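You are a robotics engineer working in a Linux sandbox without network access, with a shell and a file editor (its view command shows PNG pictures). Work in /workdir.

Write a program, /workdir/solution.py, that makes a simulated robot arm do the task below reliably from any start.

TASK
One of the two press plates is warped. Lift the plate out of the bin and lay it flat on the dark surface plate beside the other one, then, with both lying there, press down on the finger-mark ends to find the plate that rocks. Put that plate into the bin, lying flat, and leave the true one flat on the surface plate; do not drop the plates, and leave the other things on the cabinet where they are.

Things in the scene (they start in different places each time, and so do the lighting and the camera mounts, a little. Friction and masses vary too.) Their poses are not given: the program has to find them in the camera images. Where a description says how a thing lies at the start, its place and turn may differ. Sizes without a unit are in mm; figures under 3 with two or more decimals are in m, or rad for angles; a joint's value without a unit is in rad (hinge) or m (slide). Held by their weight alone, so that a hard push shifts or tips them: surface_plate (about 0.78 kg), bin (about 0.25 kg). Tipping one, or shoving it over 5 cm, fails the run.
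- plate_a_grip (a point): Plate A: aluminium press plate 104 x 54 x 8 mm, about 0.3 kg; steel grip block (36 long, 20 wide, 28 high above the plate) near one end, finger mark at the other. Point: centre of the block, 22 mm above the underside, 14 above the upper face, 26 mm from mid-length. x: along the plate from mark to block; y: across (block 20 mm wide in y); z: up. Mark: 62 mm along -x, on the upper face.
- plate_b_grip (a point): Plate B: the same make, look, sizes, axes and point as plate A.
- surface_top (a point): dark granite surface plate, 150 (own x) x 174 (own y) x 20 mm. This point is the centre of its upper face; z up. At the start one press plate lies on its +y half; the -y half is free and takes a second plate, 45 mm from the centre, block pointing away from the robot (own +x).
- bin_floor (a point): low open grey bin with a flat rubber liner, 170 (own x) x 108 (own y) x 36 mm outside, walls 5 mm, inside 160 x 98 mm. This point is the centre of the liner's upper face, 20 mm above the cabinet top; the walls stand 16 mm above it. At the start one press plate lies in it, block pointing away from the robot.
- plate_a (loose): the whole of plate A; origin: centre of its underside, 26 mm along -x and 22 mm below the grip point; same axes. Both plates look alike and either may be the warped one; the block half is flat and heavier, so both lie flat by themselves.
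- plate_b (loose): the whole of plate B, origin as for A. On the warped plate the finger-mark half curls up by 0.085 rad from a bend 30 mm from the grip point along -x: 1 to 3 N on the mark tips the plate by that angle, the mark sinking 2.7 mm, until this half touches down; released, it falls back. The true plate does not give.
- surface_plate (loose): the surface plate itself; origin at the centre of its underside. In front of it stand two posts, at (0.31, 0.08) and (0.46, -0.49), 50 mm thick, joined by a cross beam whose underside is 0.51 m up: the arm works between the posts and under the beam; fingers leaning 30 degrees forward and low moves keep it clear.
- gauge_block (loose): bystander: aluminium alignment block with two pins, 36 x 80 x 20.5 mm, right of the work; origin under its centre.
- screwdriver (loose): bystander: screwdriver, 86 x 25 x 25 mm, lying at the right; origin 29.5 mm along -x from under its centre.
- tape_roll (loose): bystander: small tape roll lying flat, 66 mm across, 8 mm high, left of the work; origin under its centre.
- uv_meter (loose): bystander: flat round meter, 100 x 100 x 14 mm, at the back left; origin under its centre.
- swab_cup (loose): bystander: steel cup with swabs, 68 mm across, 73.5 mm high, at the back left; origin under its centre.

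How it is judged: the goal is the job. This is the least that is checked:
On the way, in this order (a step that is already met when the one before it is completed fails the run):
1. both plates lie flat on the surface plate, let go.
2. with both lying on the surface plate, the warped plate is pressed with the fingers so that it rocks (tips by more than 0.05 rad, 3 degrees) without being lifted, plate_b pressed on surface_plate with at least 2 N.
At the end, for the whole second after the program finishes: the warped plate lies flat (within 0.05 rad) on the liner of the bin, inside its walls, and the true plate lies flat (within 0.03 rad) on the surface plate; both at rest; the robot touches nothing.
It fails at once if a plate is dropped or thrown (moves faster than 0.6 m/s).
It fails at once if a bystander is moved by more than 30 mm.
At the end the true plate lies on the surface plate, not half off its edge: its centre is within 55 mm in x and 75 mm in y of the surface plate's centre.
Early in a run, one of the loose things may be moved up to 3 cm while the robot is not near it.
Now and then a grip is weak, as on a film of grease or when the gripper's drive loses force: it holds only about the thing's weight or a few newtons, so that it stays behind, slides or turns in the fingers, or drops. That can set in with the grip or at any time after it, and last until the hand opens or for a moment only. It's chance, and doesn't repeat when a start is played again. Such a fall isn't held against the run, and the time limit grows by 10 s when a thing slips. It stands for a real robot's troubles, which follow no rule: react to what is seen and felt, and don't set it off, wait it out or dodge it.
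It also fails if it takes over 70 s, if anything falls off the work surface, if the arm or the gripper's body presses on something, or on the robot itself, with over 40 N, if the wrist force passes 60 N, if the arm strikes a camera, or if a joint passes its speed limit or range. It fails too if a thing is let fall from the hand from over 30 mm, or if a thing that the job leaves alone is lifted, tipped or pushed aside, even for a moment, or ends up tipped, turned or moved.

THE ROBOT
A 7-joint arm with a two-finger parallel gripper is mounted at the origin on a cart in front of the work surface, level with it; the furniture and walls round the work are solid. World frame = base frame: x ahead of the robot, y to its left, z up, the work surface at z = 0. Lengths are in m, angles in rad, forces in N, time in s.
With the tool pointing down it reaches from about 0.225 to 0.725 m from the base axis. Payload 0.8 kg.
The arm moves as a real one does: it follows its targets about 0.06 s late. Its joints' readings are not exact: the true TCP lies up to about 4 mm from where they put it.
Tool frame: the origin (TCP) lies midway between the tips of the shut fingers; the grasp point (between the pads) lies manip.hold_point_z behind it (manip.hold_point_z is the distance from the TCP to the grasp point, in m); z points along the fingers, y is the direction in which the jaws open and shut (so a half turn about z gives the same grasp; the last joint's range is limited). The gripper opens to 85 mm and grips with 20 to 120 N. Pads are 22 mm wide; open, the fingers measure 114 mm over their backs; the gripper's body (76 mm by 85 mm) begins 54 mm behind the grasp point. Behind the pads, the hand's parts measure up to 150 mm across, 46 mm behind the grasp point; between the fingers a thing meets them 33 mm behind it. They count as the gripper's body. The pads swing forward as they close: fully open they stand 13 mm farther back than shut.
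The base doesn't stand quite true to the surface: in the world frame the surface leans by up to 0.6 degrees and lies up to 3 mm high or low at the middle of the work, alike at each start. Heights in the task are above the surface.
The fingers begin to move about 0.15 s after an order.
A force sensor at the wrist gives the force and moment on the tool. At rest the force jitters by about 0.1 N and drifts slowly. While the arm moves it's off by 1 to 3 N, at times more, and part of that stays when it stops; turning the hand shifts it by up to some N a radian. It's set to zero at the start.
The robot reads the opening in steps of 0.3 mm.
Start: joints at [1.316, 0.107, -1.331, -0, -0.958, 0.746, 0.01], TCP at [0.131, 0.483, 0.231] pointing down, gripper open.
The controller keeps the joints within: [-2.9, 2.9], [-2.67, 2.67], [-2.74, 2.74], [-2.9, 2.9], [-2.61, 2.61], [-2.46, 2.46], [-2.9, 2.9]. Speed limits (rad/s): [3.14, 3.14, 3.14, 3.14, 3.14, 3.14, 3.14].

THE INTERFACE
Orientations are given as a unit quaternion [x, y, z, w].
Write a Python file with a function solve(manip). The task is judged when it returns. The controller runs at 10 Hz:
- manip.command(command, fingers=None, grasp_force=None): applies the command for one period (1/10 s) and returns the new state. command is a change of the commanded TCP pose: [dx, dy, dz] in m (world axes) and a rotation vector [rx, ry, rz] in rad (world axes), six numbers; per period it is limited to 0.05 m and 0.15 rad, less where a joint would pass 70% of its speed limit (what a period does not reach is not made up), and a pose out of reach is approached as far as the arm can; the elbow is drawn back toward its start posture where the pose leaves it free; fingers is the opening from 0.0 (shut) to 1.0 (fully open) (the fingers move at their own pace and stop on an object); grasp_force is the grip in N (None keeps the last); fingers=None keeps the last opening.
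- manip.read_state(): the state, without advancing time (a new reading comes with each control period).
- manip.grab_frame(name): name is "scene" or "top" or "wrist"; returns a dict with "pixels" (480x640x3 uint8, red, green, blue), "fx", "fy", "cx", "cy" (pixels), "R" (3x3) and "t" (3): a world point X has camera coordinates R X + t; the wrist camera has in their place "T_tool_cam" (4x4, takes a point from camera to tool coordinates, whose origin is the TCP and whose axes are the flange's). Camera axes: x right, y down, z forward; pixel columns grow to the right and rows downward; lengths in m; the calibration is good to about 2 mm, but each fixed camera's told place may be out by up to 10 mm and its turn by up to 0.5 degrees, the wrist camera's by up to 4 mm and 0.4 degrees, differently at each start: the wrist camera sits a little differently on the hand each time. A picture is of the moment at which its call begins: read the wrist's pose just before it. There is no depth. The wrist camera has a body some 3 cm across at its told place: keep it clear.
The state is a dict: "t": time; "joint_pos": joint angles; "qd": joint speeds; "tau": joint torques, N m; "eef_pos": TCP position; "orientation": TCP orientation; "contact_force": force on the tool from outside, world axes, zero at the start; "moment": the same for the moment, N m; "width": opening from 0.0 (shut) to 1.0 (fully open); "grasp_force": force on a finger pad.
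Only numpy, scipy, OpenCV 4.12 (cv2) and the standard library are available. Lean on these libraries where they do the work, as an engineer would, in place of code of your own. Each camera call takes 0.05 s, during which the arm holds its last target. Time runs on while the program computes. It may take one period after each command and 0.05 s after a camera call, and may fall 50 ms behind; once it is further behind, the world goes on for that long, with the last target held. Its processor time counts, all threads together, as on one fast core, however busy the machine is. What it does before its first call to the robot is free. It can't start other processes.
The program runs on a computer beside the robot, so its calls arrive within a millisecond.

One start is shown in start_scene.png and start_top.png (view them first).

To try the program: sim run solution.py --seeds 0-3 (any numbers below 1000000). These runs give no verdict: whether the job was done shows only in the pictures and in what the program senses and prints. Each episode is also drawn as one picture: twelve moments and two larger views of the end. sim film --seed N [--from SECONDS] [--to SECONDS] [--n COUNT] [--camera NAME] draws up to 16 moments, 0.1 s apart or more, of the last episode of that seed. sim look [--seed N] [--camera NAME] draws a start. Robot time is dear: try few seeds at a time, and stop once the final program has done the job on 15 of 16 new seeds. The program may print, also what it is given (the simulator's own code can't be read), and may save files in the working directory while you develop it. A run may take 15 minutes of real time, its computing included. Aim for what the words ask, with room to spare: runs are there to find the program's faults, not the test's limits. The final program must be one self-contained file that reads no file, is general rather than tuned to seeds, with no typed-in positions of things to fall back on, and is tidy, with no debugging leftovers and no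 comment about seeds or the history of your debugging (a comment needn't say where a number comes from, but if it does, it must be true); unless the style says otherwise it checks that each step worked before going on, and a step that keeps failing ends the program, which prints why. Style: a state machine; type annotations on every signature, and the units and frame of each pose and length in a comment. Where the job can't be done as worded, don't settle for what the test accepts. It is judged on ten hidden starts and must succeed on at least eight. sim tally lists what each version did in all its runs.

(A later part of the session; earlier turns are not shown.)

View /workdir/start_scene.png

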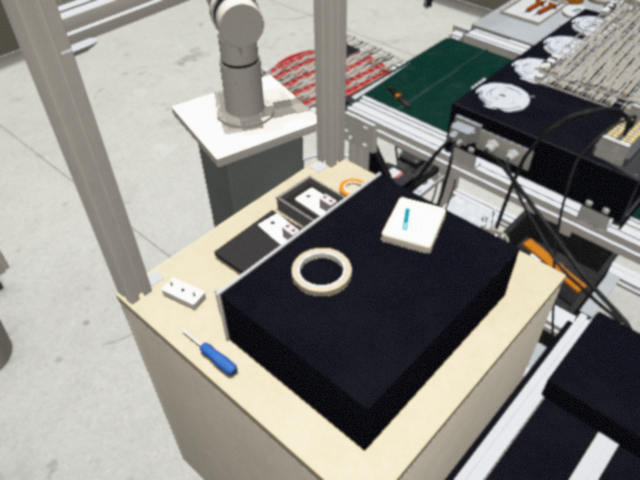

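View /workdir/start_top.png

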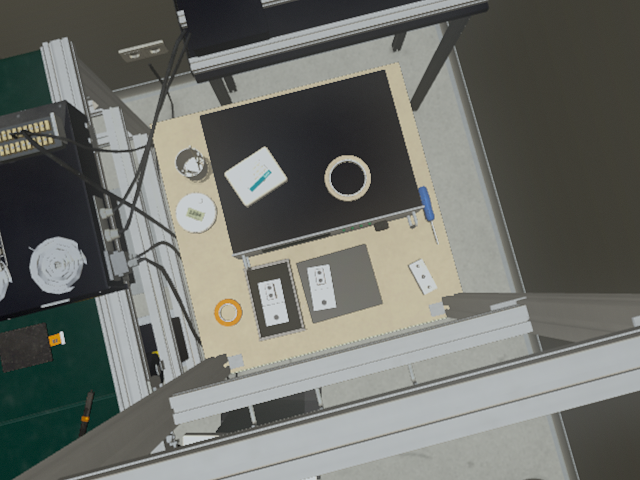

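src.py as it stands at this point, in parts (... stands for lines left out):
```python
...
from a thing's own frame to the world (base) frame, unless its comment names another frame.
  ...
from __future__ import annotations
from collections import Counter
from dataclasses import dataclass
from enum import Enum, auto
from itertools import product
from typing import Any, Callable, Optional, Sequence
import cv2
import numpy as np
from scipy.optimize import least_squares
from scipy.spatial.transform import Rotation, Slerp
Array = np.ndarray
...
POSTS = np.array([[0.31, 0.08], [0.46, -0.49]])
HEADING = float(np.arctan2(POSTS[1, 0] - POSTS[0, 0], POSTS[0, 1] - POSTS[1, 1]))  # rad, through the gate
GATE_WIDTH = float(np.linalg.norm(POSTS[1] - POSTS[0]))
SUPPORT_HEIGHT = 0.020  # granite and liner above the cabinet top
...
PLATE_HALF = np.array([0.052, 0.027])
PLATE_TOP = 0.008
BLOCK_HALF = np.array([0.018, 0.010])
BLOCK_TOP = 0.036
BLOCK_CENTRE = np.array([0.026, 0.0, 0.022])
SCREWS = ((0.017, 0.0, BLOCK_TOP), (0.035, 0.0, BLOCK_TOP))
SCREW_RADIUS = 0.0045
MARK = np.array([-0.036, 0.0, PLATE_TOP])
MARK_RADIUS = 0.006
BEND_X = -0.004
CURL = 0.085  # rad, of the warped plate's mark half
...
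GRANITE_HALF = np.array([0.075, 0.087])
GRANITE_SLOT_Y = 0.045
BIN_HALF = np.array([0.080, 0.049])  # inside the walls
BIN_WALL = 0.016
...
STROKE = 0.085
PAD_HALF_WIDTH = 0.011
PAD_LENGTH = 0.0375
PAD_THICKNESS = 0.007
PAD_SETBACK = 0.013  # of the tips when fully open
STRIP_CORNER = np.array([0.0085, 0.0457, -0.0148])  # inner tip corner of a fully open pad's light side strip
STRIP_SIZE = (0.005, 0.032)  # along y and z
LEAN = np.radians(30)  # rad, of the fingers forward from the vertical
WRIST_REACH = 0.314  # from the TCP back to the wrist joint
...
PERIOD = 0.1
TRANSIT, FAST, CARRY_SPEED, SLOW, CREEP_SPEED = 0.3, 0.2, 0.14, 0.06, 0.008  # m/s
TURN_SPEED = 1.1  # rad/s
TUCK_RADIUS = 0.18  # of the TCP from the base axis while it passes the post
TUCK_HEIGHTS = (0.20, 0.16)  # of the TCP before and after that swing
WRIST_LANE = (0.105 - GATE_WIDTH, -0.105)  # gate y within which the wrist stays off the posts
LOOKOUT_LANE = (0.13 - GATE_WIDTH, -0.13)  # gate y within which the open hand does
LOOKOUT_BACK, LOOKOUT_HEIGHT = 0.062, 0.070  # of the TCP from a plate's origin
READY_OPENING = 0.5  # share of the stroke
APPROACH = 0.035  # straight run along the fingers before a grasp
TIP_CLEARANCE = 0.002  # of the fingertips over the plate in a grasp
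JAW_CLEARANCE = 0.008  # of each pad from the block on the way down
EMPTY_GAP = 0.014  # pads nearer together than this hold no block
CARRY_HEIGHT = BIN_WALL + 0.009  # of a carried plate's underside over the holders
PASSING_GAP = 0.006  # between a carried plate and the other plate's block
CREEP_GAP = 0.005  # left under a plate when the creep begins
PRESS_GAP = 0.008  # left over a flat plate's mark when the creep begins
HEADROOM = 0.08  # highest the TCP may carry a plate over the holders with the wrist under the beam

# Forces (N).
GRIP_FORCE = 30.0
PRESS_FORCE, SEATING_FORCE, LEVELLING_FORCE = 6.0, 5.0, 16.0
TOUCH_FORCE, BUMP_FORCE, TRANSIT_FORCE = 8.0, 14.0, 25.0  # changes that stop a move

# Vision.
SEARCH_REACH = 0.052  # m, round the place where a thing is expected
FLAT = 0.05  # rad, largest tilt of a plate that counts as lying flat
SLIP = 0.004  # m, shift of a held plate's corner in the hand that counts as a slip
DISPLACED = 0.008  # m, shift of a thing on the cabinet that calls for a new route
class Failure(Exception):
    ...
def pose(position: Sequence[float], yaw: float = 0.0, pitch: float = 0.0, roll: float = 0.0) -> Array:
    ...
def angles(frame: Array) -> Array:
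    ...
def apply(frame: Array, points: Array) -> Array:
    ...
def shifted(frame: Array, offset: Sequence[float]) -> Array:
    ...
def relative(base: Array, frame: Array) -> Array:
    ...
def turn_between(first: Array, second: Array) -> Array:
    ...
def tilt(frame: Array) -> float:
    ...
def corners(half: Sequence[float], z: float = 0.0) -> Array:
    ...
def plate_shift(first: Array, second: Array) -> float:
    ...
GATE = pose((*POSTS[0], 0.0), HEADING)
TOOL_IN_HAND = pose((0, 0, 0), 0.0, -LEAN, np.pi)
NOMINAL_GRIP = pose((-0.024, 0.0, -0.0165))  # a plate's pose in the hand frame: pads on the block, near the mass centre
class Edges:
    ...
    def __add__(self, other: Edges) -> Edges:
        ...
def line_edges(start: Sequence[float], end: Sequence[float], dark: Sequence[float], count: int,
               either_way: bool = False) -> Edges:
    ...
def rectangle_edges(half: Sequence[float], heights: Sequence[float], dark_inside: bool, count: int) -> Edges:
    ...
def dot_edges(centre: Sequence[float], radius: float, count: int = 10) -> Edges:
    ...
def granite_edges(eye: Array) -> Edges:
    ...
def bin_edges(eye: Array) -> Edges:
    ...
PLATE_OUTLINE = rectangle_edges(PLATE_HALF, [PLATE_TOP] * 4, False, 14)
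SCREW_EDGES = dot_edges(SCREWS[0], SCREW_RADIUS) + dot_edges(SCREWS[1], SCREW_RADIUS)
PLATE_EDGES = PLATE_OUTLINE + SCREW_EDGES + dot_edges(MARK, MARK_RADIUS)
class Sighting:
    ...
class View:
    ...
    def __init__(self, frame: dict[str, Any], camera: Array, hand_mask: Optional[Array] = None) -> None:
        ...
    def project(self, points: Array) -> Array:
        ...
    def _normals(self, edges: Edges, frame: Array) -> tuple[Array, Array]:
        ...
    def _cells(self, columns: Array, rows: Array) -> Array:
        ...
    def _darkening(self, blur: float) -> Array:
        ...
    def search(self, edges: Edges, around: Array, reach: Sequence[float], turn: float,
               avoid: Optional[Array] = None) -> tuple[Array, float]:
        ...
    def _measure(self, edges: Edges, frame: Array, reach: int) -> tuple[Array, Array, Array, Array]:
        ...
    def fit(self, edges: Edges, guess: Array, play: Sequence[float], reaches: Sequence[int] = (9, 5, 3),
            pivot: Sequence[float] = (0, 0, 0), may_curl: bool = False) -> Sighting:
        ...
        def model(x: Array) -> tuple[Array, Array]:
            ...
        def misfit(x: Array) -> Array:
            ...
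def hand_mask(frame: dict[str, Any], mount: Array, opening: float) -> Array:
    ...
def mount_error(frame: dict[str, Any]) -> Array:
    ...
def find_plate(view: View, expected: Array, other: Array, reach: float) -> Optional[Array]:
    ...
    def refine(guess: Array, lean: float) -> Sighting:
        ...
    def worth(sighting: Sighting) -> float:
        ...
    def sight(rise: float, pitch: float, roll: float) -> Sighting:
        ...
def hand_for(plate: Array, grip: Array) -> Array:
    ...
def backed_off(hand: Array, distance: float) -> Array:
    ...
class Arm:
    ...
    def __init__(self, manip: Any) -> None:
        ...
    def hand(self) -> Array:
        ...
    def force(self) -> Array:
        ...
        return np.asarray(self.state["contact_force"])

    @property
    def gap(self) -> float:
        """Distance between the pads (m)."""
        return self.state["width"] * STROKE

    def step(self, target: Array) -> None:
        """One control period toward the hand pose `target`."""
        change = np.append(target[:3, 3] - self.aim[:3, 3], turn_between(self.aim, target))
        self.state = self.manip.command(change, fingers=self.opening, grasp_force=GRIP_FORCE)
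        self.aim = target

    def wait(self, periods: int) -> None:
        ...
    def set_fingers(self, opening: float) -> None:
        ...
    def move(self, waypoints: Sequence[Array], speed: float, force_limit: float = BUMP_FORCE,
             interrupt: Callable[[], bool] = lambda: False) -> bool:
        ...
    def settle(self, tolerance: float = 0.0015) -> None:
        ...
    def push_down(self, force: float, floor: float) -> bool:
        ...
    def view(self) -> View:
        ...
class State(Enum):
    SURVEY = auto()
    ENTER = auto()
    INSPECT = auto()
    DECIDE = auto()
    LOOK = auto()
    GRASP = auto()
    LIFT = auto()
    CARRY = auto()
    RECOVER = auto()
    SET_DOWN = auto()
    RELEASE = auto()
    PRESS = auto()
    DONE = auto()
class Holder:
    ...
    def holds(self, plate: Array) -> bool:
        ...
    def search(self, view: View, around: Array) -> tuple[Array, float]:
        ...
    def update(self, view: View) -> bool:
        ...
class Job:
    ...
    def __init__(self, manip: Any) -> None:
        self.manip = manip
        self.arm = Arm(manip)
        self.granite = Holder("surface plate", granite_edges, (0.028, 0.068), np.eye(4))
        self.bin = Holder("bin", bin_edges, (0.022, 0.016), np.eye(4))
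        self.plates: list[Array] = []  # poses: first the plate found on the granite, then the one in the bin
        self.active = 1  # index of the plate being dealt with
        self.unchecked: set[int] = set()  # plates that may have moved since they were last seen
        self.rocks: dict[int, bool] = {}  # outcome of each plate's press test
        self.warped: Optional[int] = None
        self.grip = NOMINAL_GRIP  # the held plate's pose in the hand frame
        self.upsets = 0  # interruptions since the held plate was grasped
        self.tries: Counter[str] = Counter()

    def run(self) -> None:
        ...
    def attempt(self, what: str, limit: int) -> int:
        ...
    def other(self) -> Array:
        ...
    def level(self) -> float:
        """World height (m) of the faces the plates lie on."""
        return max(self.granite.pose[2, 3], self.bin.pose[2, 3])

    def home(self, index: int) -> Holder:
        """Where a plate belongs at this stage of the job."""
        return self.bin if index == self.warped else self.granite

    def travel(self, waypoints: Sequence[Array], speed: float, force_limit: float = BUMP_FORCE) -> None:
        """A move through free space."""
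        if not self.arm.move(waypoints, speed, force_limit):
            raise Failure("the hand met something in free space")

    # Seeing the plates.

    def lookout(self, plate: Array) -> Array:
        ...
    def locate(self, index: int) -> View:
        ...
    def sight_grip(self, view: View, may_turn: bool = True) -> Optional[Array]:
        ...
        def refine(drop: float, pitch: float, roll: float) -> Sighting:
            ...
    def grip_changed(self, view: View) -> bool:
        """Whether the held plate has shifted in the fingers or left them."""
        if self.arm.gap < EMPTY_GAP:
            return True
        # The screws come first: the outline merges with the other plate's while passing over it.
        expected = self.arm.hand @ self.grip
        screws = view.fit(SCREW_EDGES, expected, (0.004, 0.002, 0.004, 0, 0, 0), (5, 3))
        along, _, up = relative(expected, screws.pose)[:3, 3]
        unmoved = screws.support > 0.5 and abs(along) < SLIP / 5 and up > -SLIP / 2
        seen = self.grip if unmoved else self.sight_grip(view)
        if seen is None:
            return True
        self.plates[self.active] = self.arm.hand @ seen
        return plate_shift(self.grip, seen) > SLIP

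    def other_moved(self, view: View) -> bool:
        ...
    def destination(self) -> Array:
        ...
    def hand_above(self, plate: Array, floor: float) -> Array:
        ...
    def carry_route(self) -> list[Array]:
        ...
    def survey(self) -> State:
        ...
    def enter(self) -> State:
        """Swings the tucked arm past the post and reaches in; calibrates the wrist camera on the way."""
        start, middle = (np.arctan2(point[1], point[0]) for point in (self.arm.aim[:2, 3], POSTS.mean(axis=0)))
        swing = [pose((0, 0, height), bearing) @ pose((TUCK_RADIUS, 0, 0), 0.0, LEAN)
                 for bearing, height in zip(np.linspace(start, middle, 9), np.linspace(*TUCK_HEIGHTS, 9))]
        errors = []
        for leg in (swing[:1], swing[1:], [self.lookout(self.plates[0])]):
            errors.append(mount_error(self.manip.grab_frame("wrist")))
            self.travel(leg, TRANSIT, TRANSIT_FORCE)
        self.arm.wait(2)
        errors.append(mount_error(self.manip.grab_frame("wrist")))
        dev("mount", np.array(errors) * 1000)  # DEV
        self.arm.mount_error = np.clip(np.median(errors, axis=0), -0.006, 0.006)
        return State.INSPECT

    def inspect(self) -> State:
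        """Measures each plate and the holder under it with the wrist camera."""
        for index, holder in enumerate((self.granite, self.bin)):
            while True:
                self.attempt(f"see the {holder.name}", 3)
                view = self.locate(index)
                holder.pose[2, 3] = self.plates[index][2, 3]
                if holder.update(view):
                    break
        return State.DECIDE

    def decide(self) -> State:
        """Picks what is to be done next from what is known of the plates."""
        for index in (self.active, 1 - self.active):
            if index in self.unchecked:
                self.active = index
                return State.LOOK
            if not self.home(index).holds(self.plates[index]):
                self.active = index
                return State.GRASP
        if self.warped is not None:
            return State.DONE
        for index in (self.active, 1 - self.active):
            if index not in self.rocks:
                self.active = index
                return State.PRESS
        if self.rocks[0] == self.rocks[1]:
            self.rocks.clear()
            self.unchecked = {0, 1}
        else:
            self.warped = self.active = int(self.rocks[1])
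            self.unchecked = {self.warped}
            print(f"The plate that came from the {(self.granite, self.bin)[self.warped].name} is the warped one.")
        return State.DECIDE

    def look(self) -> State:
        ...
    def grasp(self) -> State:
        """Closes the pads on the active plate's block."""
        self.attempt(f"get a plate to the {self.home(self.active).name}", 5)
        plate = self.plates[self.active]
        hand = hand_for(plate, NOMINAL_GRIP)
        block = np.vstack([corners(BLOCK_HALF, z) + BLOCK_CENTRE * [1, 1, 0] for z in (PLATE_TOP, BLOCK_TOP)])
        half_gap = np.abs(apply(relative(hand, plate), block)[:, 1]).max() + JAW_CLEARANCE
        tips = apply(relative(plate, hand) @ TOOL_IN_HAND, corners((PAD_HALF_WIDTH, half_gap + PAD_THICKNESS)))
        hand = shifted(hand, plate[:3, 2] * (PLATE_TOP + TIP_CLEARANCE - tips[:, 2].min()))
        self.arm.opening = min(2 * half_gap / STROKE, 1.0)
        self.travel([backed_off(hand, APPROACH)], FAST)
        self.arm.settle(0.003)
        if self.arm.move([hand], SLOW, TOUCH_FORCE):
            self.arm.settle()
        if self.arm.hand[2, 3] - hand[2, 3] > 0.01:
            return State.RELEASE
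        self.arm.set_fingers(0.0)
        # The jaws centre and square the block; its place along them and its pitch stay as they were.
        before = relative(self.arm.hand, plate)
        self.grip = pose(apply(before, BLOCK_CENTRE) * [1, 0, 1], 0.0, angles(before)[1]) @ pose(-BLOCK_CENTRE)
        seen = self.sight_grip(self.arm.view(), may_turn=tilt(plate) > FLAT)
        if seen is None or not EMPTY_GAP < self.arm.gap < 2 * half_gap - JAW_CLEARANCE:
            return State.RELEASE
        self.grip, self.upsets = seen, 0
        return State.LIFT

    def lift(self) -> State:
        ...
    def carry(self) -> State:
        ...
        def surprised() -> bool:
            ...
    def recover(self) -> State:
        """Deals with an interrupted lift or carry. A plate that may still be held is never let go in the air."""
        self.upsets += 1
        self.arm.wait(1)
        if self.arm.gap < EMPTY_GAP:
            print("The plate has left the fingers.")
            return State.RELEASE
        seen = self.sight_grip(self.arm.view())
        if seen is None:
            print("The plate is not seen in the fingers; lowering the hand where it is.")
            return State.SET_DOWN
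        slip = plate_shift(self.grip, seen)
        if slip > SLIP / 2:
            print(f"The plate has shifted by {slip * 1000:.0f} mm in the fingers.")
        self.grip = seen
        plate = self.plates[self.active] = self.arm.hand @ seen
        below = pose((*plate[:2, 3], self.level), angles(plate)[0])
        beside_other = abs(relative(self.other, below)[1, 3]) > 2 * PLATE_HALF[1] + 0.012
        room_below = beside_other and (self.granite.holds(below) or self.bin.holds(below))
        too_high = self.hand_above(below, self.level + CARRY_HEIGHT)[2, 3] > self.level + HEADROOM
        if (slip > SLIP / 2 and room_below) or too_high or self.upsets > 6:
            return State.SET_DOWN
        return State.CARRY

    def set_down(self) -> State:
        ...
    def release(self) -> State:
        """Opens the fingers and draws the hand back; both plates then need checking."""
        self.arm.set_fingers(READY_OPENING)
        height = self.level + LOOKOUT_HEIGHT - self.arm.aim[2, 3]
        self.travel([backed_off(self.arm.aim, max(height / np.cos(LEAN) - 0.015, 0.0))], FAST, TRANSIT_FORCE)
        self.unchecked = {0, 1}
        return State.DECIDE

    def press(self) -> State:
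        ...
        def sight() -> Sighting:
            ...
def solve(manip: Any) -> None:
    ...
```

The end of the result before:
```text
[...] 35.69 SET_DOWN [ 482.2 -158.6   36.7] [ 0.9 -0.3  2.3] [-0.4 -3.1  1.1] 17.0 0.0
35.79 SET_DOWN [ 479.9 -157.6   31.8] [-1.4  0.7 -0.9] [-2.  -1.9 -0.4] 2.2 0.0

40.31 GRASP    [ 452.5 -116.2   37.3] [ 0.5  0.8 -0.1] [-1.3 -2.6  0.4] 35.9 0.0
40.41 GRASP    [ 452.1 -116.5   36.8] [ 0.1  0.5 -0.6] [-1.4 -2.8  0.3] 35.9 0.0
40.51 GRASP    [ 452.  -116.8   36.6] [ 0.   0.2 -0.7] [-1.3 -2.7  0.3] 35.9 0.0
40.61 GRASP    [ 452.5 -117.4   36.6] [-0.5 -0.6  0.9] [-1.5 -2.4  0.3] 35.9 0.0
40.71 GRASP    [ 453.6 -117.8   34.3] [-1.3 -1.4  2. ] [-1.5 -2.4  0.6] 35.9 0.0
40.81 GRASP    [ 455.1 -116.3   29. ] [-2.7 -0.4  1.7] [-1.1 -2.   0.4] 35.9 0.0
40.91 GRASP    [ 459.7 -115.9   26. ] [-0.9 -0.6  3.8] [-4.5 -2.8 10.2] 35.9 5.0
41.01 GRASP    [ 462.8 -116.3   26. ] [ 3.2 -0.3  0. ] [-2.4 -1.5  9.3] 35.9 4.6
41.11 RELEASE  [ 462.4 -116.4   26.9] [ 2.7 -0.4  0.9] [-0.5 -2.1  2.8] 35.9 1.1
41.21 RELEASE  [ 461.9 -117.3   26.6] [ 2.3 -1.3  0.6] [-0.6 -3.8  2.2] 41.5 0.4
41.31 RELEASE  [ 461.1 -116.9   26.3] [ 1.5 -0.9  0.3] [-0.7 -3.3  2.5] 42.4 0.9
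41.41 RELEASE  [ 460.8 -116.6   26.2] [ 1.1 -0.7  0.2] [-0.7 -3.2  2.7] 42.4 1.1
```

```bash
cd /workdir; python3 - <<'E'
s=open('src.py').read()
def rep(a,b):
    global s
    assert s.count(a)==1,(a,s.count(a));s=s.replace(a,b)
def between(a,b,new):
    global s
    i=s.index(a);j=s.index(b,i);s=s[:i]+new+s[j:]
rep('''    def step(self, target''','''    @property
    def empty(self) -> bool:
        """Whether the closing fingers have nothing between them."""
        return self.gap < EMPTY_GAP or self.state["grasp_force"] < EMPTY_FORCE

    def step(self, target''')
s=s.replace("if self.arm.gap < EMPTY_GAP:","if self.arm.empty:")
rep("GRIP_FORCE = 30.0\n","GRIP_FORCE = 30.0\nEMPTY_FORCE = 0.5  # on a pad; too little to bear a plate\n")
rep("        half_gap = np.abs(apply(relative(hand, plate), block)[:, 1]).max() + JAW_CLEARANCE\n",
"""        between_holders = plate[2, 3] < self.level - SUPPORT_HEIGHT / 4
        clearance = JAW_CLEARANCE / 2 if between_holders else JAW_CLEARANCE
        half_gap = np.abs(apply(relative(hand, plate), block)[:, 1]).max() + clearance
""")
rep("        self.arm.settle(0.003)\n","        self.arm.settle(clearance / 3)\n")
rep("if seen is None or not EMPTY_GAP < self.arm.gap < 2 * half_gap - JAW_CLEARANCE:","if seen is None or self.arm.empty or self.arm.gap > 2 * half_gap - clearance:")
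rep("        self.arm.set_fingers(READY_OPENING)\n","        if self.arm.opening == 0.0:\n            self.arm.set_fingers((self.arm.gap + 1.5 * JAW_CLEARANCE) / STROKE)\n")
rep('''    def travel(self, waypoints: Sequence[Array], speed: float, force_limit: float = BUMP_FORCE) -> None:
        """A move through free space."""
        if not self.arm.move(waypoints, speed, force_limit):''','''    def travel(self, waypoints: Sequence[Array], speed: float) -> None:
        """Moves through free space along hand poses at `speed` (m/s)."""
        if not self.arm.move(waypoints, speed, TRAVEL_FORCE):''')
s=s.replace(", TRANSIT_FORCE)",")").replace("TRANSIT_FORCE = 8.0, 14.0, 25.0","TRAVEL_FORCE = 8.0, 14.0, 22.0")
between("            while True:\n                self.attempt(f\"see","        return State.DECIDE",'''            from_above = self.plates[index]
            view = self.locate(index)
            holder.pose = shifted(holder.pose, self.plates[index][:3, 3] - from_above[:3, 3])
            while not holder.update(view):
                retry = 1 + self.attempt(f"see the {holder.name}", 2)
                self.travel([self.arm.aim @ pose((-0.02, 0, 0.005 * retry))], FAST)
                self.arm.settle(0.004)
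                view = self.arm.view()
''')
rep("(0.028, 0.068)","(0.030, 0.068)")
open('src.py','w').write(s)
E
cat -n src.py
```

```text
     1	"""Find the warped press plate by pressing on both plates, and put it into the bin.
     2	
     3	Lengths are in m, angles in rad, forces in N, times in s. A pose is a 4x4 matrix that takes points
     4	from a thing's own frame to the world (base) frame, unless its comment names another frame.
     5	  plate frame:  origin at the centre of the underside, x from mark to block, z up
     6	  holder frame: origin at the centre of the face a plate lies on (granite or liner), z up
     7	  tool frame:   origin at the TCP, z along the fingers, y along the jaws, camera on the +x side
     8	  hand frame:   origin at the TCP; level, x ahead and z up, when the fingers lean forward by LEAN
     9	  gate frame:   origin at the foot of the left post, x away from the robot, y to the left, z up
    10	"""
    11	from __future__ import annotations
    12	
    13	from collections import Counter
    14	from dataclasses import dataclass
    15	from enum import Enum, auto
    16	from itertools import product
    17	from typing import Any, Callable, Optional, Sequence
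    18	
    19	import cv2
    20	import numpy as np
    21	from scipy.optimize import least_squares
    22	from scipy.spatial.transform import Rotation, Slerp
    23	
    24	Array = np.ndarray
    25	
    26	# The cell (world frame, m).
    27	POSTS = np.array([[0.31, 0.08], [0.46, -0.49]])
    28	HEADING = float(np.arctan2(POSTS[1, 0] - POSTS[0, 0], POSTS[0, 1] - POSTS[1, 1]))  # rad, through the gate
    29	GATE_WIDTH = float(np.linalg.norm(POSTS[1] - POSTS[0]))
    30	SUPPORT_HEIGHT = 0.020  # granite and liner above the cabinet top
    31	
    32	# A plate (plate frame, m).
    33	PLATE_HALF = np.array([0.052, 0.027])
    34	PLATE_TOP = 0.008
    35	BLOCK_HALF = np.array([0.018, 0.010])
    36	BLOCK_TOP = 0.036
    37	BLOCK_CENTRE = np.array([0.026, 0.0, 0.022])
    38	SCREWS = ((0.017, 0.0, BLOCK_TOP), (0.035, 0.0, BLOCK_TOP))
    39	SCREW_RADIUS = 0.0045
    40	MARK = np.array([-0.036, 0.0, PLATE_TOP])
    41	MARK_RADIUS = 0.006
    42	BEND_X = -0.004
    43	CURL = 0.085  # rad, of the warped plate's mark half
    44	
    45	# The holders (holder frame, m).
    46	GRANITE_HALF = np.array([0.075, 0.087])
    47	GRANITE_SLOT_Y = 0.045
    48	BIN_HALF = np.array([0.080, 0.049])  # inside the walls
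    49	BIN_WALL = 0.016
    50	
    51	# The hand (tool frame, m).
    52	STROKE = 0.085
    53	PAD_HALF_WIDTH = 0.011
    54	PAD_LENGTH = 0.0375
    55	PAD_THICKNESS = 0.007
    56	PAD_SETBACK = 0.013  # of the tips when fully open
    57	STRIP_CORNER = np.array([0.0085, 0.0457, -0.0148])  # inner tip corner of a fully open pad's light side strip
    58	STRIP_SIZE = (0.005, 0.032)  # along y and z
    59	LEAN = np.radians(30)  # rad, of the fingers forward from the vertical
    60	WRIST_REACH = 0.314  # from the TCP back to the wrist joint
    61	
    62	# Motion (m, rad, s).
    63	PERIOD = 0.1
    64	TRANSIT, FAST, CARRY_SPEED, SLOW, CREEP_SPEED = 0.3, 0.2, 0.14, 0.06, 0.008  # m/s
    65	TURN_SPEED = 1.1  # rad/s
    66	TUCK_RADIUS = 0.18  # of the TCP from the base axis while it passes the post
    67	TUCK_HEIGHTS = (0.20, 0.16)  # of the TCP before and after that swing
    68	WRIST_LANE = (0.105 - GATE_WIDTH, -0.105)  # gate y within which the wrist stays off the posts
    69	LOOKOUT_LANE = (0.13 - GATE_WIDTH, -0.13)  # gate y within which the open hand does
    70	LOOKOUT_BACK, LOOKOUT_HEIGHT = 0.062, 0.070  # of the TCP from a plate's origin
    71	READY_OPENING = 0.5  # share of the stroke
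    72	APPROACH = 0.035  # straight run along the fingers before a grasp
    73	TIP_CLEARANCE = 0.002  # of the fingertips over the plate in a grasp
    74	JAW_CLEARANCE = 0.008  # of each pad from the block on the way down
    75	EMPTY_GAP = 0.014  # pads nearer together than this hold no block
    76	CARRY_HEIGHT = BIN_WALL + 0.009  # of a carried plate's underside over the holders
    77	PASSING_GAP = 0.006  # between a carried plate and the other plate's block
    78	CREEP_GAP = 0.005  # left under a plate when the creep begins
    79	PRESS_GAP = 0.008  # left over a flat plate's mark when the creep begins
    80	HEADROOM = 0.08  # highest the TCP may carry a plate over the holders with the wrist under the beam
    81	
    82	# Forces (N).
    83	GRIP_FORCE = 30.0
    84	EMPTY_FORCE = 0.5  # on a pad; too little to bear a plate
    85	PRESS_FORCE, SEATING_FORCE, LEVELLING_FORCE = 6.0, 5.0, 16.0
    86	TOUCH_FORCE, BUMP_FORCE, TRAVEL_FORCE = 8.0, 14.0, 22.0  # changes that stop a move
    87	
    88	# Vision.
    89	SEARCH_REACH = 0.052  # m, round the place where a thing is expected
    90	FLAT = 0.05  # rad, largest tilt of a plate that counts as lying flat
    91	SLIP = 0.004  # m, shift of a held plate's corner in the hand that counts as a slip
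    92	DISPLACED = 0.008  # m, shift of a thing on the cabinet that calls for a new route
    93	
    94	
    95	class Failure(Exception):
    96	    """A step has failed for good."""
    97	
    98	
    99	# ---------------------------------------------------------------------------------------- geometry
   100	
   101	def pose(position: Sequence[float], yaw: float = 0.0, pitch: float = 0.0, roll: float = 0.0) -> Array:
   102	    """Pose from a position (m) and turns (rad) about its own z, y and x axes, in that order."""
   103	    result = np.eye(4)
   104	    result[:3, :3] = Rotation.from_euler("ZYX", [yaw, pitch, roll]).as_matrix()
   105	    result[:3, 3] = position
   106	    return result
   107	
   108	
   109	def angles(frame: Array) -> Array:
   110	    """Yaw, pitch and roll (rad) of a pose."""
   111	    return Rotation.from_matrix(frame[:3, :3]).as_euler("ZYX")
   112	
   113	
   114	def apply(frame: Array, points: Array) -> Array:
   115	    """Points (m) given in `frame`, in the frame that `frame` is given in."""
   116	    return np.asarray(points) @ frame[:3, :3].T + frame[:3, 3]
   117	
   118	
   119	def shifted(frame: Array, offset: Sequence[float]) -> Array:
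   120	    """The pose moved by `offset` (m, world axes)."""
   121	    return pose(offset) @ frame
   122	
   123	
   124	def relative(base: Array, frame: Array) -> Array:
   125	    """The pose `frame` in the frame `base`."""
   126	    return np.linalg.solve(base, frame)
   127	
   128	
   129	def turn_between(first: Array, second: Array) -> Array:
   130	    """Rotation vector (rad, world axes) that turns the first pose into the second."""
   131	    return Rotation.from_matrix(second[:3, :3] @ first[:3, :3].T).as_rotvec()
   132	
   133	
   134	def tilt(frame: Array) -> float:
   135	    """Angle (rad) between a pose's z axis and the vertical."""
   136	    return float(np.arccos(np.clip(frame[2, 2], -1.0, 1.0)))
   137	
   138	
   139	def corners(half: Sequence[float], z: float = 0.0) -> Array:
   140	    """Corners (m) of a centred rectangle at height z, anticlockwise."""
   141	    return np.array([[sx * half[0], sy * half[1], z] for sx, sy in ((1, 1), (-1, 1), (-1, -1), (1, -1))])
   142	
   143	
   144	def plate_shift(first: Array, second: Array) -> float:
   145	    """The farthest (m) that a corner of a plate moves between two poses."""
   146	    outline = corners(PLATE_HALF)
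   147	    return float(np.linalg.norm(apply(second, outline) - apply(first, outline), axis=1).max())
   148	
   149	
   150	GATE = pose((*POSTS[0], 0.0), HEADING)
   151	TOOL_IN_HAND = pose((0, 0, 0), 0.0, -LEAN, np.pi)
   152	NOMINAL_GRIP = pose((-0.024, 0.0, -0.0165))  # a plate's pose in the hand frame: pads on the block, near the mass centre
   153	
   154	
   155	# ------------------------------------------------------------------------------------------ vision
   156	
   157	@dataclass
   158	class Edges:
   159	    """Points along a thing's visible edges, in its own frame."""
   160	    points: Array  # m
   161	    along: Array  # unit vectors along the edge
   162	    dark: Array  # unit vectors toward the edge's darker side
   163	    either_way: Array  # True where the darker side may be the other one
   164	
   165	    def __add__(self, other: Edges) -> Edges:
   166	        return Edges(*(np.concatenate(pair) for pair in zip(vars(self).values(), vars(other).values())))
   167	
   168	
   169	def line_edges(start: Sequence[float], end: Sequence[float], dark: Sequence[float], count: int,
   170	               either_way: bool = False) -> Edges:
   171	    """A straight edge between two points (m), short of its very ends."""
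   172	    span = np.subtract(end, start)
   173	    points = np.asarray(start) + np.outer((np.arange(count) + 0.5) / count, span)
   174	    return Edges(points, np.tile(span / np.linalg.norm(span), (count, 1)),
   175	                 np.tile(np.asarray(dark, float), (count, 1)), np.full(count, either_way))
   176	
   177	
   178	def rectangle_edges(half: Sequence[float], heights: Sequence[float], dark_inside: bool, count: int) -> Edges:
   179	    """A centred rectangle (m) whose +y, -x, -y and +x sides lie at the given heights (m)."""
   180	    sides = []
   181	    for i, (z, outward) in enumerate(zip(heights, np.array([[0, 1, 0], [-1, 0, 0], [0, -1, 0], [1, 0, 0]]))):
   182	        ends = corners(half, z)
   183	        sides.append(line_edges(ends[i], ends[(i + 1) % 4], -outward if dark_inside else outward, count))
   184	    return sum(sides[1:], sides[0])
   185	
   186	
   187	def dot_edges(centre: Sequence[float], radius: float, count: int = 10) -> Edges:
   188	    """The rim of a dark dot (m) on a face that looks up."""
   189	    turn = np.arange(count) * 2 * np.pi / count
   190	    outward = np.column_stack([np.cos(turn), np.sin(turn), np.zeros(count)])
   191	    return Edges(np.asarray(centre) + radius * outward, np.cross([0, 0, 1], outward), -outward,
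   192	                 np.zeros(count, bool))
   193	
   194	
   195	def granite_edges(eye: Array) -> Edges:
   196	    """The surface plate's silhouette as seen from `eye` (holder frame, m)."""
   197	    faces_eye = np.array([eye[1], -eye[0], -eye[1], eye[0]]) > GRANITE_HALF[[1, 0, 1, 0]]
   198	    return rectangle_edges(GRANITE_HALF, -SUPPORT_HEIGHT * faces_eye, True, 14)
   199	
   200	
   201	def bin_edges(eye: Array) -> Edges:
   202	    """The inner edge of the bin's rim and the liner's outline as seen from `eye` (holder frame, m)."""
   203	    wall_hides_liner = np.array([eye[1], -eye[0], -eye[1], eye[0]]) > BIN_HALF[[1, 0, 1, 0]]
   204	    return (rectangle_edges(BIN_HALF, [BIN_WALL] * 4, True, 12)
   205	            + rectangle_edges(BIN_HALF, BIN_WALL * wall_hides_liner, True, 6))
   206	
   207	
   208	PLATE_OUTLINE = rectangle_edges(PLATE_HALF, [PLATE_TOP] * 4, False, 14)
   209	SCREW_EDGES = dot_edges(SCREWS[0], SCREW_RADIUS) + dot_edges(SCREWS[1], SCREW_RADIUS)
   210	PLATE_EDGES = PLATE_OUTLINE + SCREW_EDGES + dot_edges(MARK, MARK_RADIUS)
   211	
   212	
   213	@dataclass
   214	class Sighting:
   215	    """A model fitted to a picture."""
   216	    pose: Array
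   217	    support: float  # share of the edge points in view that lie on an edge in the picture
   218	    in_view: float  # share of the edge points that are in the picture and not behind the hand
   219	
   220	
   221	class View:
   222	    """One picture, with the means to look for edge models in it."""
   223	
   224	    def __init__(self, frame: dict[str, Any], camera: Array, hand_mask: Optional[Array] = None) -> None:
   225	        """`camera` is the camera's pose; `hand_mask` is nonzero at the pixels the hand covers."""
   226	        self.gray = cv2.cvtColor(frame["pixels"], cv2.COLOR_RGB2GRAY).astype(np.float32)
   227	        self.focal = np.array([frame["fx"], frame["fy"]])  # px
   228	        self.centre = np.array([frame["cx"], frame["cy"]])  # px
   229	        self.eye = camera[:3, 3]
   230	        self.to_camera = np.linalg.inv(camera)
   231	        self.free = np.ones(self.gray.shape, bool) if hand_mask is None else hand_mask == 0
   232	        self.free[[0, 1, -2, -1], :] = self.free[:, [0, 1, -2, -1]] = False
   233	        self._slopes: Optional[Array] = None
   234	
   235	    def project(self, points: Array) -> Array:
   236	        """Pixels of world points (m)."""
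   237	        local = apply(self.to_camera, points)
   238	        return local[..., :2] / local[..., 2:] * self.focal + self.centre
   239	
   240	    def _normals(self, edges: Edges, frame: Array) -> tuple[Array, Array]:
   241	        """The edge points' pixels, and unit vectors in the picture across the edges toward the dark."""
   242	        pixels, ahead, darker = (self.project(apply(frame, edges.points + 1e-4 * step))
   243	                                 for step in (0.0, edges.along, edges.dark))
   244	        normals = (ahead - pixels) @ [[0, 1], [-1, 0]]
   245	        normals *= np.sign(np.sum(normals * (darker - pixels), axis=1, keepdims=True))
   246	        return pixels, normals / (np.linalg.norm(normals, axis=1, keepdims=True) + 1e-12)
   247	
   248	    def _cells(self, columns: Array, rows: Array) -> Array:
   249	        """Flat indices of the nearest pixels; those outside the picture land on its border."""
   250	        height, width = self.gray.shape
   251	        return (np.clip(rows + 0.5, 0, height - 1).astype(np.int32) * width
   252	                + np.clip(columns + 0.5, 0, width - 1).astype(np.int32))
   253	
   254	    def _darkening(self, blur: float) -> Array:
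   255	        """Direction in which the picture darkens at each pixel, fading out where there is no edge."""
   256	        if self._slopes is None:
   257	            smooth = cv2.GaussianBlur(cv2.log(self.gray + 15), (0, 0), blur)
   258	            slopes = [cv2.Sobel(smooth, cv2.CV_32F, *order, scale=-blur / 8) for order in ((1, 0), (0, 1))]
   259	            gain = self.free / (cv2.magnitude(*slopes) + 0.08)
   260	            self._slopes = np.stack([(slope * gain).ravel() for slope in slopes])
   261	        return self._slopes
   262	
   263	    def search(self, edges: Edges, around: Array, reach: Sequence[float], turn: float,
   264	               avoid: Optional[Array] = None) -> tuple[Array, float]:
   265	        """Best pose and its score (0 to 1) among level shifts and turns of the pose `around`.
   266	
   267	        `reach` (m) is along and across the cell's heading; `turn` (rad) is about the vertical;
   268	        places within a plate's half width of the world point `avoid` (m) are left out.
   269	        """
   270	        step = 0.004  # m
   271	        grid = np.stack(np.meshgrid(*(np.arange(-r, r + 1e-6, step) for r in reach), [0.0]), -1).reshape(-1, 3)
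   272	        places = apply(pose(around[:3, 3], HEADING), grid)
   273	        if avoid is not None:
   274	            places = places[np.linalg.norm((places - avoid)[:, :2], axis=1) > PLATE_HALF[1]]
   275	        origins = apply(self.to_camera, places).astype(np.float32)
   276	        slopes = self._darkening(max(1.0, 0.4 * step * self.focal[0] / float(origins[:, 2].mean())))
   277	        (fx, fy), (cx, cy) = self.focal.tolist(), self.centre.tolist()
< truncated lines 278-695 >
...te: mid-bin, or the half of the granite the other leaves free."""
   696	        if self.active == self.warped:
   697	            return self.bin.pose
   698	        other = relative(self.granite.pose, self.other)
   699	        if abs(other[1, 3]) > GRANITE_HALF[1]:
   700	            side = np.copysign(1.0, relative(self.granite.pose, self.plates[self.active])[1, 3])
   701	            return self.granite.pose @ pose((0, side * GRANITE_SLOT_Y, 0))
   702	        side = -np.copysign(1.0, other[1, 3])
   703	        clear_of_other = np.max(side * apply(other, corners(PLATE_HALF))[:, 1]) + PLATE_HALF[1] + 0.012
   704	        return self.granite.pose @ pose((0, side * np.clip(clear_of_other, GRANITE_SLOT_Y, 0.06), 0))
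   705	
   706	    def hand_above(self, plate: Array, floor: float) -> Array:
   707	        """Hand pose that has the held plate over `plate`, its lowest corner at the height `floor` (m)."""
   708	        hand = hand_for(plate, self.grip)
   709	        return shifted(hand, (0, 0, floor - apply(hand @ self.grip, corners(PLATE_HALF))[:, 2].min()))
   710	
   711	    def carry_route(self) -> list[Array]:
   712	        """Hand poses that take the held plate low to its destination.
   713	
   714	        If the other plate is in the way they pass close in front of its block: there a plate that
   715	        falls still lands with its mass over support, and does not tip toward the cabinet's edge.
   716	        """
   717	        route = [self.destination()]
   718	        start, end = (relative(self.other, plate)[1, 3] for plate in (self.arm.aim @ self.grip, route[0]))
   719	        ahead = BLOCK_CENTRE[0] - BLOCK_HALF[0] - PASSING_GAP - PLATE_HALF[0]  # m, the other plate's frame
   720	        abreast = np.copysign(BLOCK_HALF[1] + PASSING_GAP + PLATE_HALF[1], end)
   721	        if start / abreast < 1:
   722	            sides = (np.clip(start, -abs(abreast), abs(abreast)), abreast)
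   723	            route = [self.other @ pose((ahead, aside, 0)) for aside in sides] + route
   724	        return [self.hand_above(plate, self.level + CARRY_HEIGHT) for plate in route]
   725	
   726	    # The states.
   727	
   728	    def survey(self) -> State:
   729	        """Finds both plates, the surface plate and the bin roughly, with the top camera."""
   730	        self.attempt("find the plates, the surface plate and the bin from above", 3)
   731	        frame = self.manip.grab_frame("top")
   732	        to_camera = pose(frame["t"])
   733	        to_camera[:3, :3] = frame["R"]
   734	        view = View(frame, np.linalg.inv(to_camera))
   735	        middle, reach = GATE @ pose((0.13, -GATE_WIDTH / 2, SUPPORT_HEIGHT)), (0.1, GATE_WIDTH / 2 - 0.04)
   736	        first = view.search(PLATE_OUTLINE, middle, reach, 0.48)[0]
   737	        second, plate_score = view.search(PLATE_OUTLINE, middle, reach, 0.48, first[:3, 3])
   738	        readings = [(plates, self.granite.search(view, plates[0] @ pose((0, -GRANITE_SLOT_Y, 0))),
   739	                     self.bin.search(view, plates[1])) for plates in ([first, second], [second, first])]
   740	        self.plates, (self.granite.pose, granite_score), (self.bin.pose, bin_score) = max(
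   741	            readings, key=lambda reading: reading[1][1] + reading[2][1])
   742	        return State.ENTER if min(plate_score, granite_score, bin_score) > 0.35 else State.SURVEY
   743	
   744	    def enter(self) -> State:
   745	        """Swings the tucked arm past the post and reaches in; calibrates the wrist camera on the way."""
   746	        start, middle = (np.arctan2(point[1], point[0]) for point in (self.arm.aim[:2, 3], POSTS.mean(axis=0)))
   747	        swing = [pose((0, 0, height), bearing) @ pose((TUCK_RADIUS, 0, 0), 0.0, LEAN)
   748	                 for bearing, height in zip(np.linspace(start, middle, 9), np.linspace(*TUCK_HEIGHTS, 9))]
   749	        errors = []
   750	        for leg in (swing[:1], swing[1:], [self.lookout(self.plates[0])]):
   751	            errors.append(mount_error(self.manip.grab_frame("wrist")))
   752	            self.travel(leg, TRANSIT)
   753	        self.arm.wait(2)
   754	        errors.append(mount_error(self.manip.grab_frame("wrist")))
   755	        dev("mount", np.array(errors) * 1000)  # DEV
   756	        self.arm.mount_error = np.clip(np.median(errors, axis=0), -0.006, 0.006)
   757	        return State.INSPECT
   758	
   759	    def inspect(self) -> State:
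   760	        """Measures each plate and the holder under it with the wrist camera."""
   761	        for index, holder in enumerate((self.granite, self.bin)):
   762	            from_above = self.plates[index]
   763	            view = self.locate(index)
   764	            holder.pose = shifted(holder.pose, self.plates[index][:3, 3] - from_above[:3, 3])
   765	            while not holder.update(view):
   766	                retry = 1 + self.attempt(f"see the {holder.name}", 2)
   767	                self.travel([self.arm.aim @ pose((-0.02, 0, 0.005 * retry))], FAST)
   768	                self.arm.settle(0.004)
   769	                view = self.arm.view()
   770	        return State.DECIDE
   771	
   772	    def decide(self) -> State:
   773	        """Picks what is to be done next from what is known of the plates."""
   774	        for index in (self.active, 1 - self.active):
   775	            if index in self.unchecked:
   776	                self.active = index
   777	                return State.LOOK
   778	            if not self.home(index).holds(self.plates[index]):
   779	                self.active = index
   780	                return State.GRASP
   781	        if self.warped is not None:
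   782	            return State.DONE
   783	        for index in (self.active, 1 - self.active):
   784	            if index not in self.rocks:
   785	                self.active = index
   786	                return State.PRESS
   787	        if self.rocks[0] == self.rocks[1]:
   788	            self.rocks.clear()
   789	            self.unchecked = {0, 1}
   790	        else:
   791	            self.warped = self.active = int(self.rocks[1])
   792	            self.unchecked = {self.warped}
   793	            print(f"The plate that came from the {(self.granite, self.bin)[self.warped].name} is the warped one.")
   794	        return State.DECIDE
   795	
   796	    def look(self) -> State:
   797	        """Measures the active plate anew, and the holder it is on."""
   798	        view = self.locate(self.active)
   799	        place = self.plates[self.active][:3, 3]
   800	        min(self.granite, self.bin, key=lambda holder: np.linalg.norm(holder.pose[:3, 3] - place)).update(view)
   801	        return State.DECIDE
   802	
   803	    def grasp(self) -> State:
   804	        """Closes the pads on the active plate's block."""
   805	        self.attempt(f"get a plate to the {self.home(self.active).name}", 5)
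   806	        plate = self.plates[self.active]
   807	        hand = hand_for(plate, NOMINAL_GRIP)
   808	        block = np.vstack([corners(BLOCK_HALF, z) + BLOCK_CENTRE * [1, 1, 0] for z in (PLATE_TOP, BLOCK_TOP)])
   809	        between_holders = plate[2, 3] < self.level - SUPPORT_HEIGHT / 4
   810	        clearance = JAW_CLEARANCE / 2 if between_holders else JAW_CLEARANCE
   811	        half_gap = np.abs(apply(relative(hand, plate), block)[:, 1]).max() + clearance
   812	        tips = apply(relative(plate, hand) @ TOOL_IN_HAND, corners((PAD_HALF_WIDTH, half_gap + PAD_THICKNESS)))
   813	        hand = shifted(hand, plate[:3, 2] * (PLATE_TOP + TIP_CLEARANCE - tips[:, 2].min()))
   814	        self.arm.opening = min(2 * half_gap / STROKE, 1.0)
   815	        self.travel([backed_off(hand, APPROACH)], FAST)
   816	        self.arm.settle(clearance / 3)
   817	        if self.arm.move([hand], SLOW, TOUCH_FORCE):
   818	            self.arm.settle()
   819	        if self.arm.hand[2, 3] - hand[2, 3] > 0.01:
   820	            return State.RELEASE
   821	        self.arm.set_fingers(0.0)
   822	        # The jaws centre and square the block; its place along them and its pitch stay as they were.
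   823	        before = relative(self.arm.hand, plate)
   824	        self.grip = pose(apply(before, BLOCK_CENTRE) * [1, 0, 1], 0.0, angles(before)[1]) @ pose(-BLOCK_CENTRE)
   825	        seen = self.sight_grip(self.arm.view(), may_turn=tilt(plate) > FLAT)
   826	        if seen is None or self.arm.empty or self.arm.gap > 2 * half_gap - clearance:
   827	            return State.RELEASE
   828	        self.grip, self.upsets = seen, 0
   829	        return State.LIFT
   830	
   831	    def lift(self) -> State:
   832	        """Lifts the plate clear of the bin's walls and levels it, watching that it follows the hand."""
   833	        plate = self.arm.hand @ self.grip
   834	        level = pose(apply(plate, BLOCK_CENTRE), angles(plate)[0]) @ pose(-BLOCK_CENTRE)
   835	        top = self.hand_above(level, self.level + CARRY_HEIGHT)
   836	        straight_up = shifted(self.arm.aim, (0, 0, max(top[2, 3] - self.arm.aim[2, 3], 0.01)))
   837	        lifted = self.arm.move([straight_up, top], SLOW, interrupt=lambda: self.grip_changed(self.arm.view()))
   838	        return State.CARRY if lifted else State.RECOVER
   839	
   840	    def carry(self) -> State:
   841	        """Carries the plate to its destination, watching the grip and the things it is to pass and meet."""
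   842	        def surprised() -> bool:
   843	            view = self.arm.view()
   844	            return self.grip_changed(view) or self.other_moved(view)
   845	
   846	        route = self.carry_route()
   847	        rise = shifted(self.arm.aim, (0, 0, max(route[0][2, 3] - self.arm.aim[2, 3], 0.0)))
   848	        if not self.arm.move([rise, *route], CARRY_SPEED, interrupt=surprised):
   849	            return State.RECOVER
   850	        planned = self.destination()
   851	        self.arm.wait(1)
   852	        self.home(self.active).update(self.arm.view())
   853	        if np.linalg.norm(self.destination()[:3, 3] - planned[:3, 3]) > DISPLACED:
   854	            self.attempt("follow a destination that has moved", 4)
   855	            return State.CARRY
   856	        return State.SET_DOWN
   857	
   858	    def recover(self) -> State:
   859	        """Deals with an interrupted lift or carry. A plate that may still be held is never let go in the air."""
   860	        self.upsets += 1
   861	        self.arm.wait(1)
   862	        if self.arm.empty:
   863	            print("The plate has left the fingers.")
   864	            return State.RELEASE
   865	        seen = self.sight_grip(self.arm.view())
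   866	        if seen is None:
   867	            print("The plate is not seen in the fingers; lowering the hand where it is.")
   868	            return State.SET_DOWN
   869	        slip = plate_shift(self.grip, seen)
   870	        if slip > SLIP / 2:
   871	            print(f"The plate has shifted by {slip * 1000:.0f} mm in the fingers.")
   872	        self.grip = seen
   873	        plate = self.plates[self.active] = self.arm.hand @ seen
   874	        below = pose((*plate[:2, 3], self.level), angles(plate)[0])
   875	        beside_other = abs(relative(self.other, below)[1, 3]) > 2 * PLATE_HALF[1] + 0.012
   876	        room_below = beside_other and (self.granite.holds(below) or self.bin.holds(below))
   877	        too_high = self.hand_above(below, self.level + CARRY_HEIGHT)[2, 3] > self.level + HEADROOM
   878	        if (slip > SLIP / 2 and room_below) or too_high or self.upsets > 6:
   879	            return State.SET_DOWN
   880	        return State.CARRY
   881	
   882	    def set_down(self) -> State:
   883	        """Lowers the plate until its support bears it; one that hangs askew is pushed level."""
   884	        here = self.arm.aim @ self.grip
   885	        above = max(apply(here, corners(PLATE_HALF))[:, 2].min() - self.level - CREEP_GAP, 0.0)
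   886	        self.arm.move([shifted(self.arm.aim, (0, 0, -above))], SLOW, TOUCH_FORCE)
   887	        self.arm.wait(1)
   888	        force = LEVELLING_FORCE if tilt(here) > FLAT else SEATING_FORCE
   889	        if not self.arm.push_down(force, self.level - SUPPORT_HEIGHT):
   890	            raise Failure("found no support under the plate")
   891	        return State.RELEASE
   892	
   893	    def release(self) -> State:
   894	        """Opens the fingers and draws the hand back; both plates then need checking."""
   895	        if self.arm.opening == 0.0:
   896	            self.arm.set_fingers((self.arm.gap + 1.5 * JAW_CLEARANCE) / STROKE)
   897	        height = self.level + LOOKOUT_HEIGHT - self.arm.aim[2, 3]
   898	        self.travel([backed_off(self.arm.aim, max(height / np.cos(LEAN) - 0.015, 0.0))], FAST)
   899	        self.unchecked = {0, 1}
   900	        return State.DECIDE
   901	
   902	    def press(self) -> State:
   903	        """Presses on the active plate's mark with shut fingers and measures how far the plate tips."""
   904	        self.attempt("tell the plates apart by pressing", 6)
   905	        plate = self.plates[self.active]
   906	        lowest_edge = apply(TOOL_IN_HAND, [-PAD_HALF_WIDTH, 0, 0])
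   907	        hand = pose((0, 0, 0), angles(hand_for(plate, NOMINAL_GRIP))[0])
   908	        ready = shifted(hand, apply(plate, MARK) - apply(hand, lowest_edge) + [0, 0, PRESS_GAP])
   909	        over = shifted(ready, (0, 0, self.level + BLOCK_TOP + 0.02 - ready[2, 3]))
   910	        self.arm.opening = 0.0
   911	        self.travel([over], FAST)
   912	        self.travel([ready], SLOW)
   913	        self.arm.settle()
   914	
   915	        def sight() -> Sighting:
   916	            view = self.arm.view()
   917	            play = (0.003, 0.003, 0.003, 0.005, 0.1, 0.02)
   918	            sighting = view.fit(PLATE_EDGES, plate, play, pivot=(BEND_X, 0, 0), may_curl=True)
   919	            dev("press", sighting, view, PLATE_EDGES)  # DEV
   920	            return sighting
   921	
   922	        free = sight()
   923	        pressed = self.arm.push_down(PRESS_FORCE, ready[2, 3] - 2 * PRESS_GAP)
   924	        self.arm.wait(2)
   925	        loaded = sight()
   926	        self.travel([ready], 2 * CREEP_SPEED)
   927	        self.travel([over], FAST)
   928	        if pressed and min(free.support, loaded.support) > 0.55:
   929	            tipped = angles(free.pose)[1] - angles(loaded.pose)[1]
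   930	            print(f"Pressed, the plate from the {(self.granite, self.bin)[self.active].name} tips by {tipped:.3f} rad.")
   931	            self.rocks[self.active] = bool(tipped > CURL / 2)
   932	        else:
   933	            self.unchecked.add(self.active)
   934	        return State.DECIDE
   935	
   936	
   937	def solve(manip: Any) -> None:
   938	    try:
   939	        Job(manip).run()
   940	        print("Done: the warped plate lies in the bin and the true one on the surface plate.")
   941	    except Failure as failure:
   942	        print(f"Stopped: {failure}.")
```

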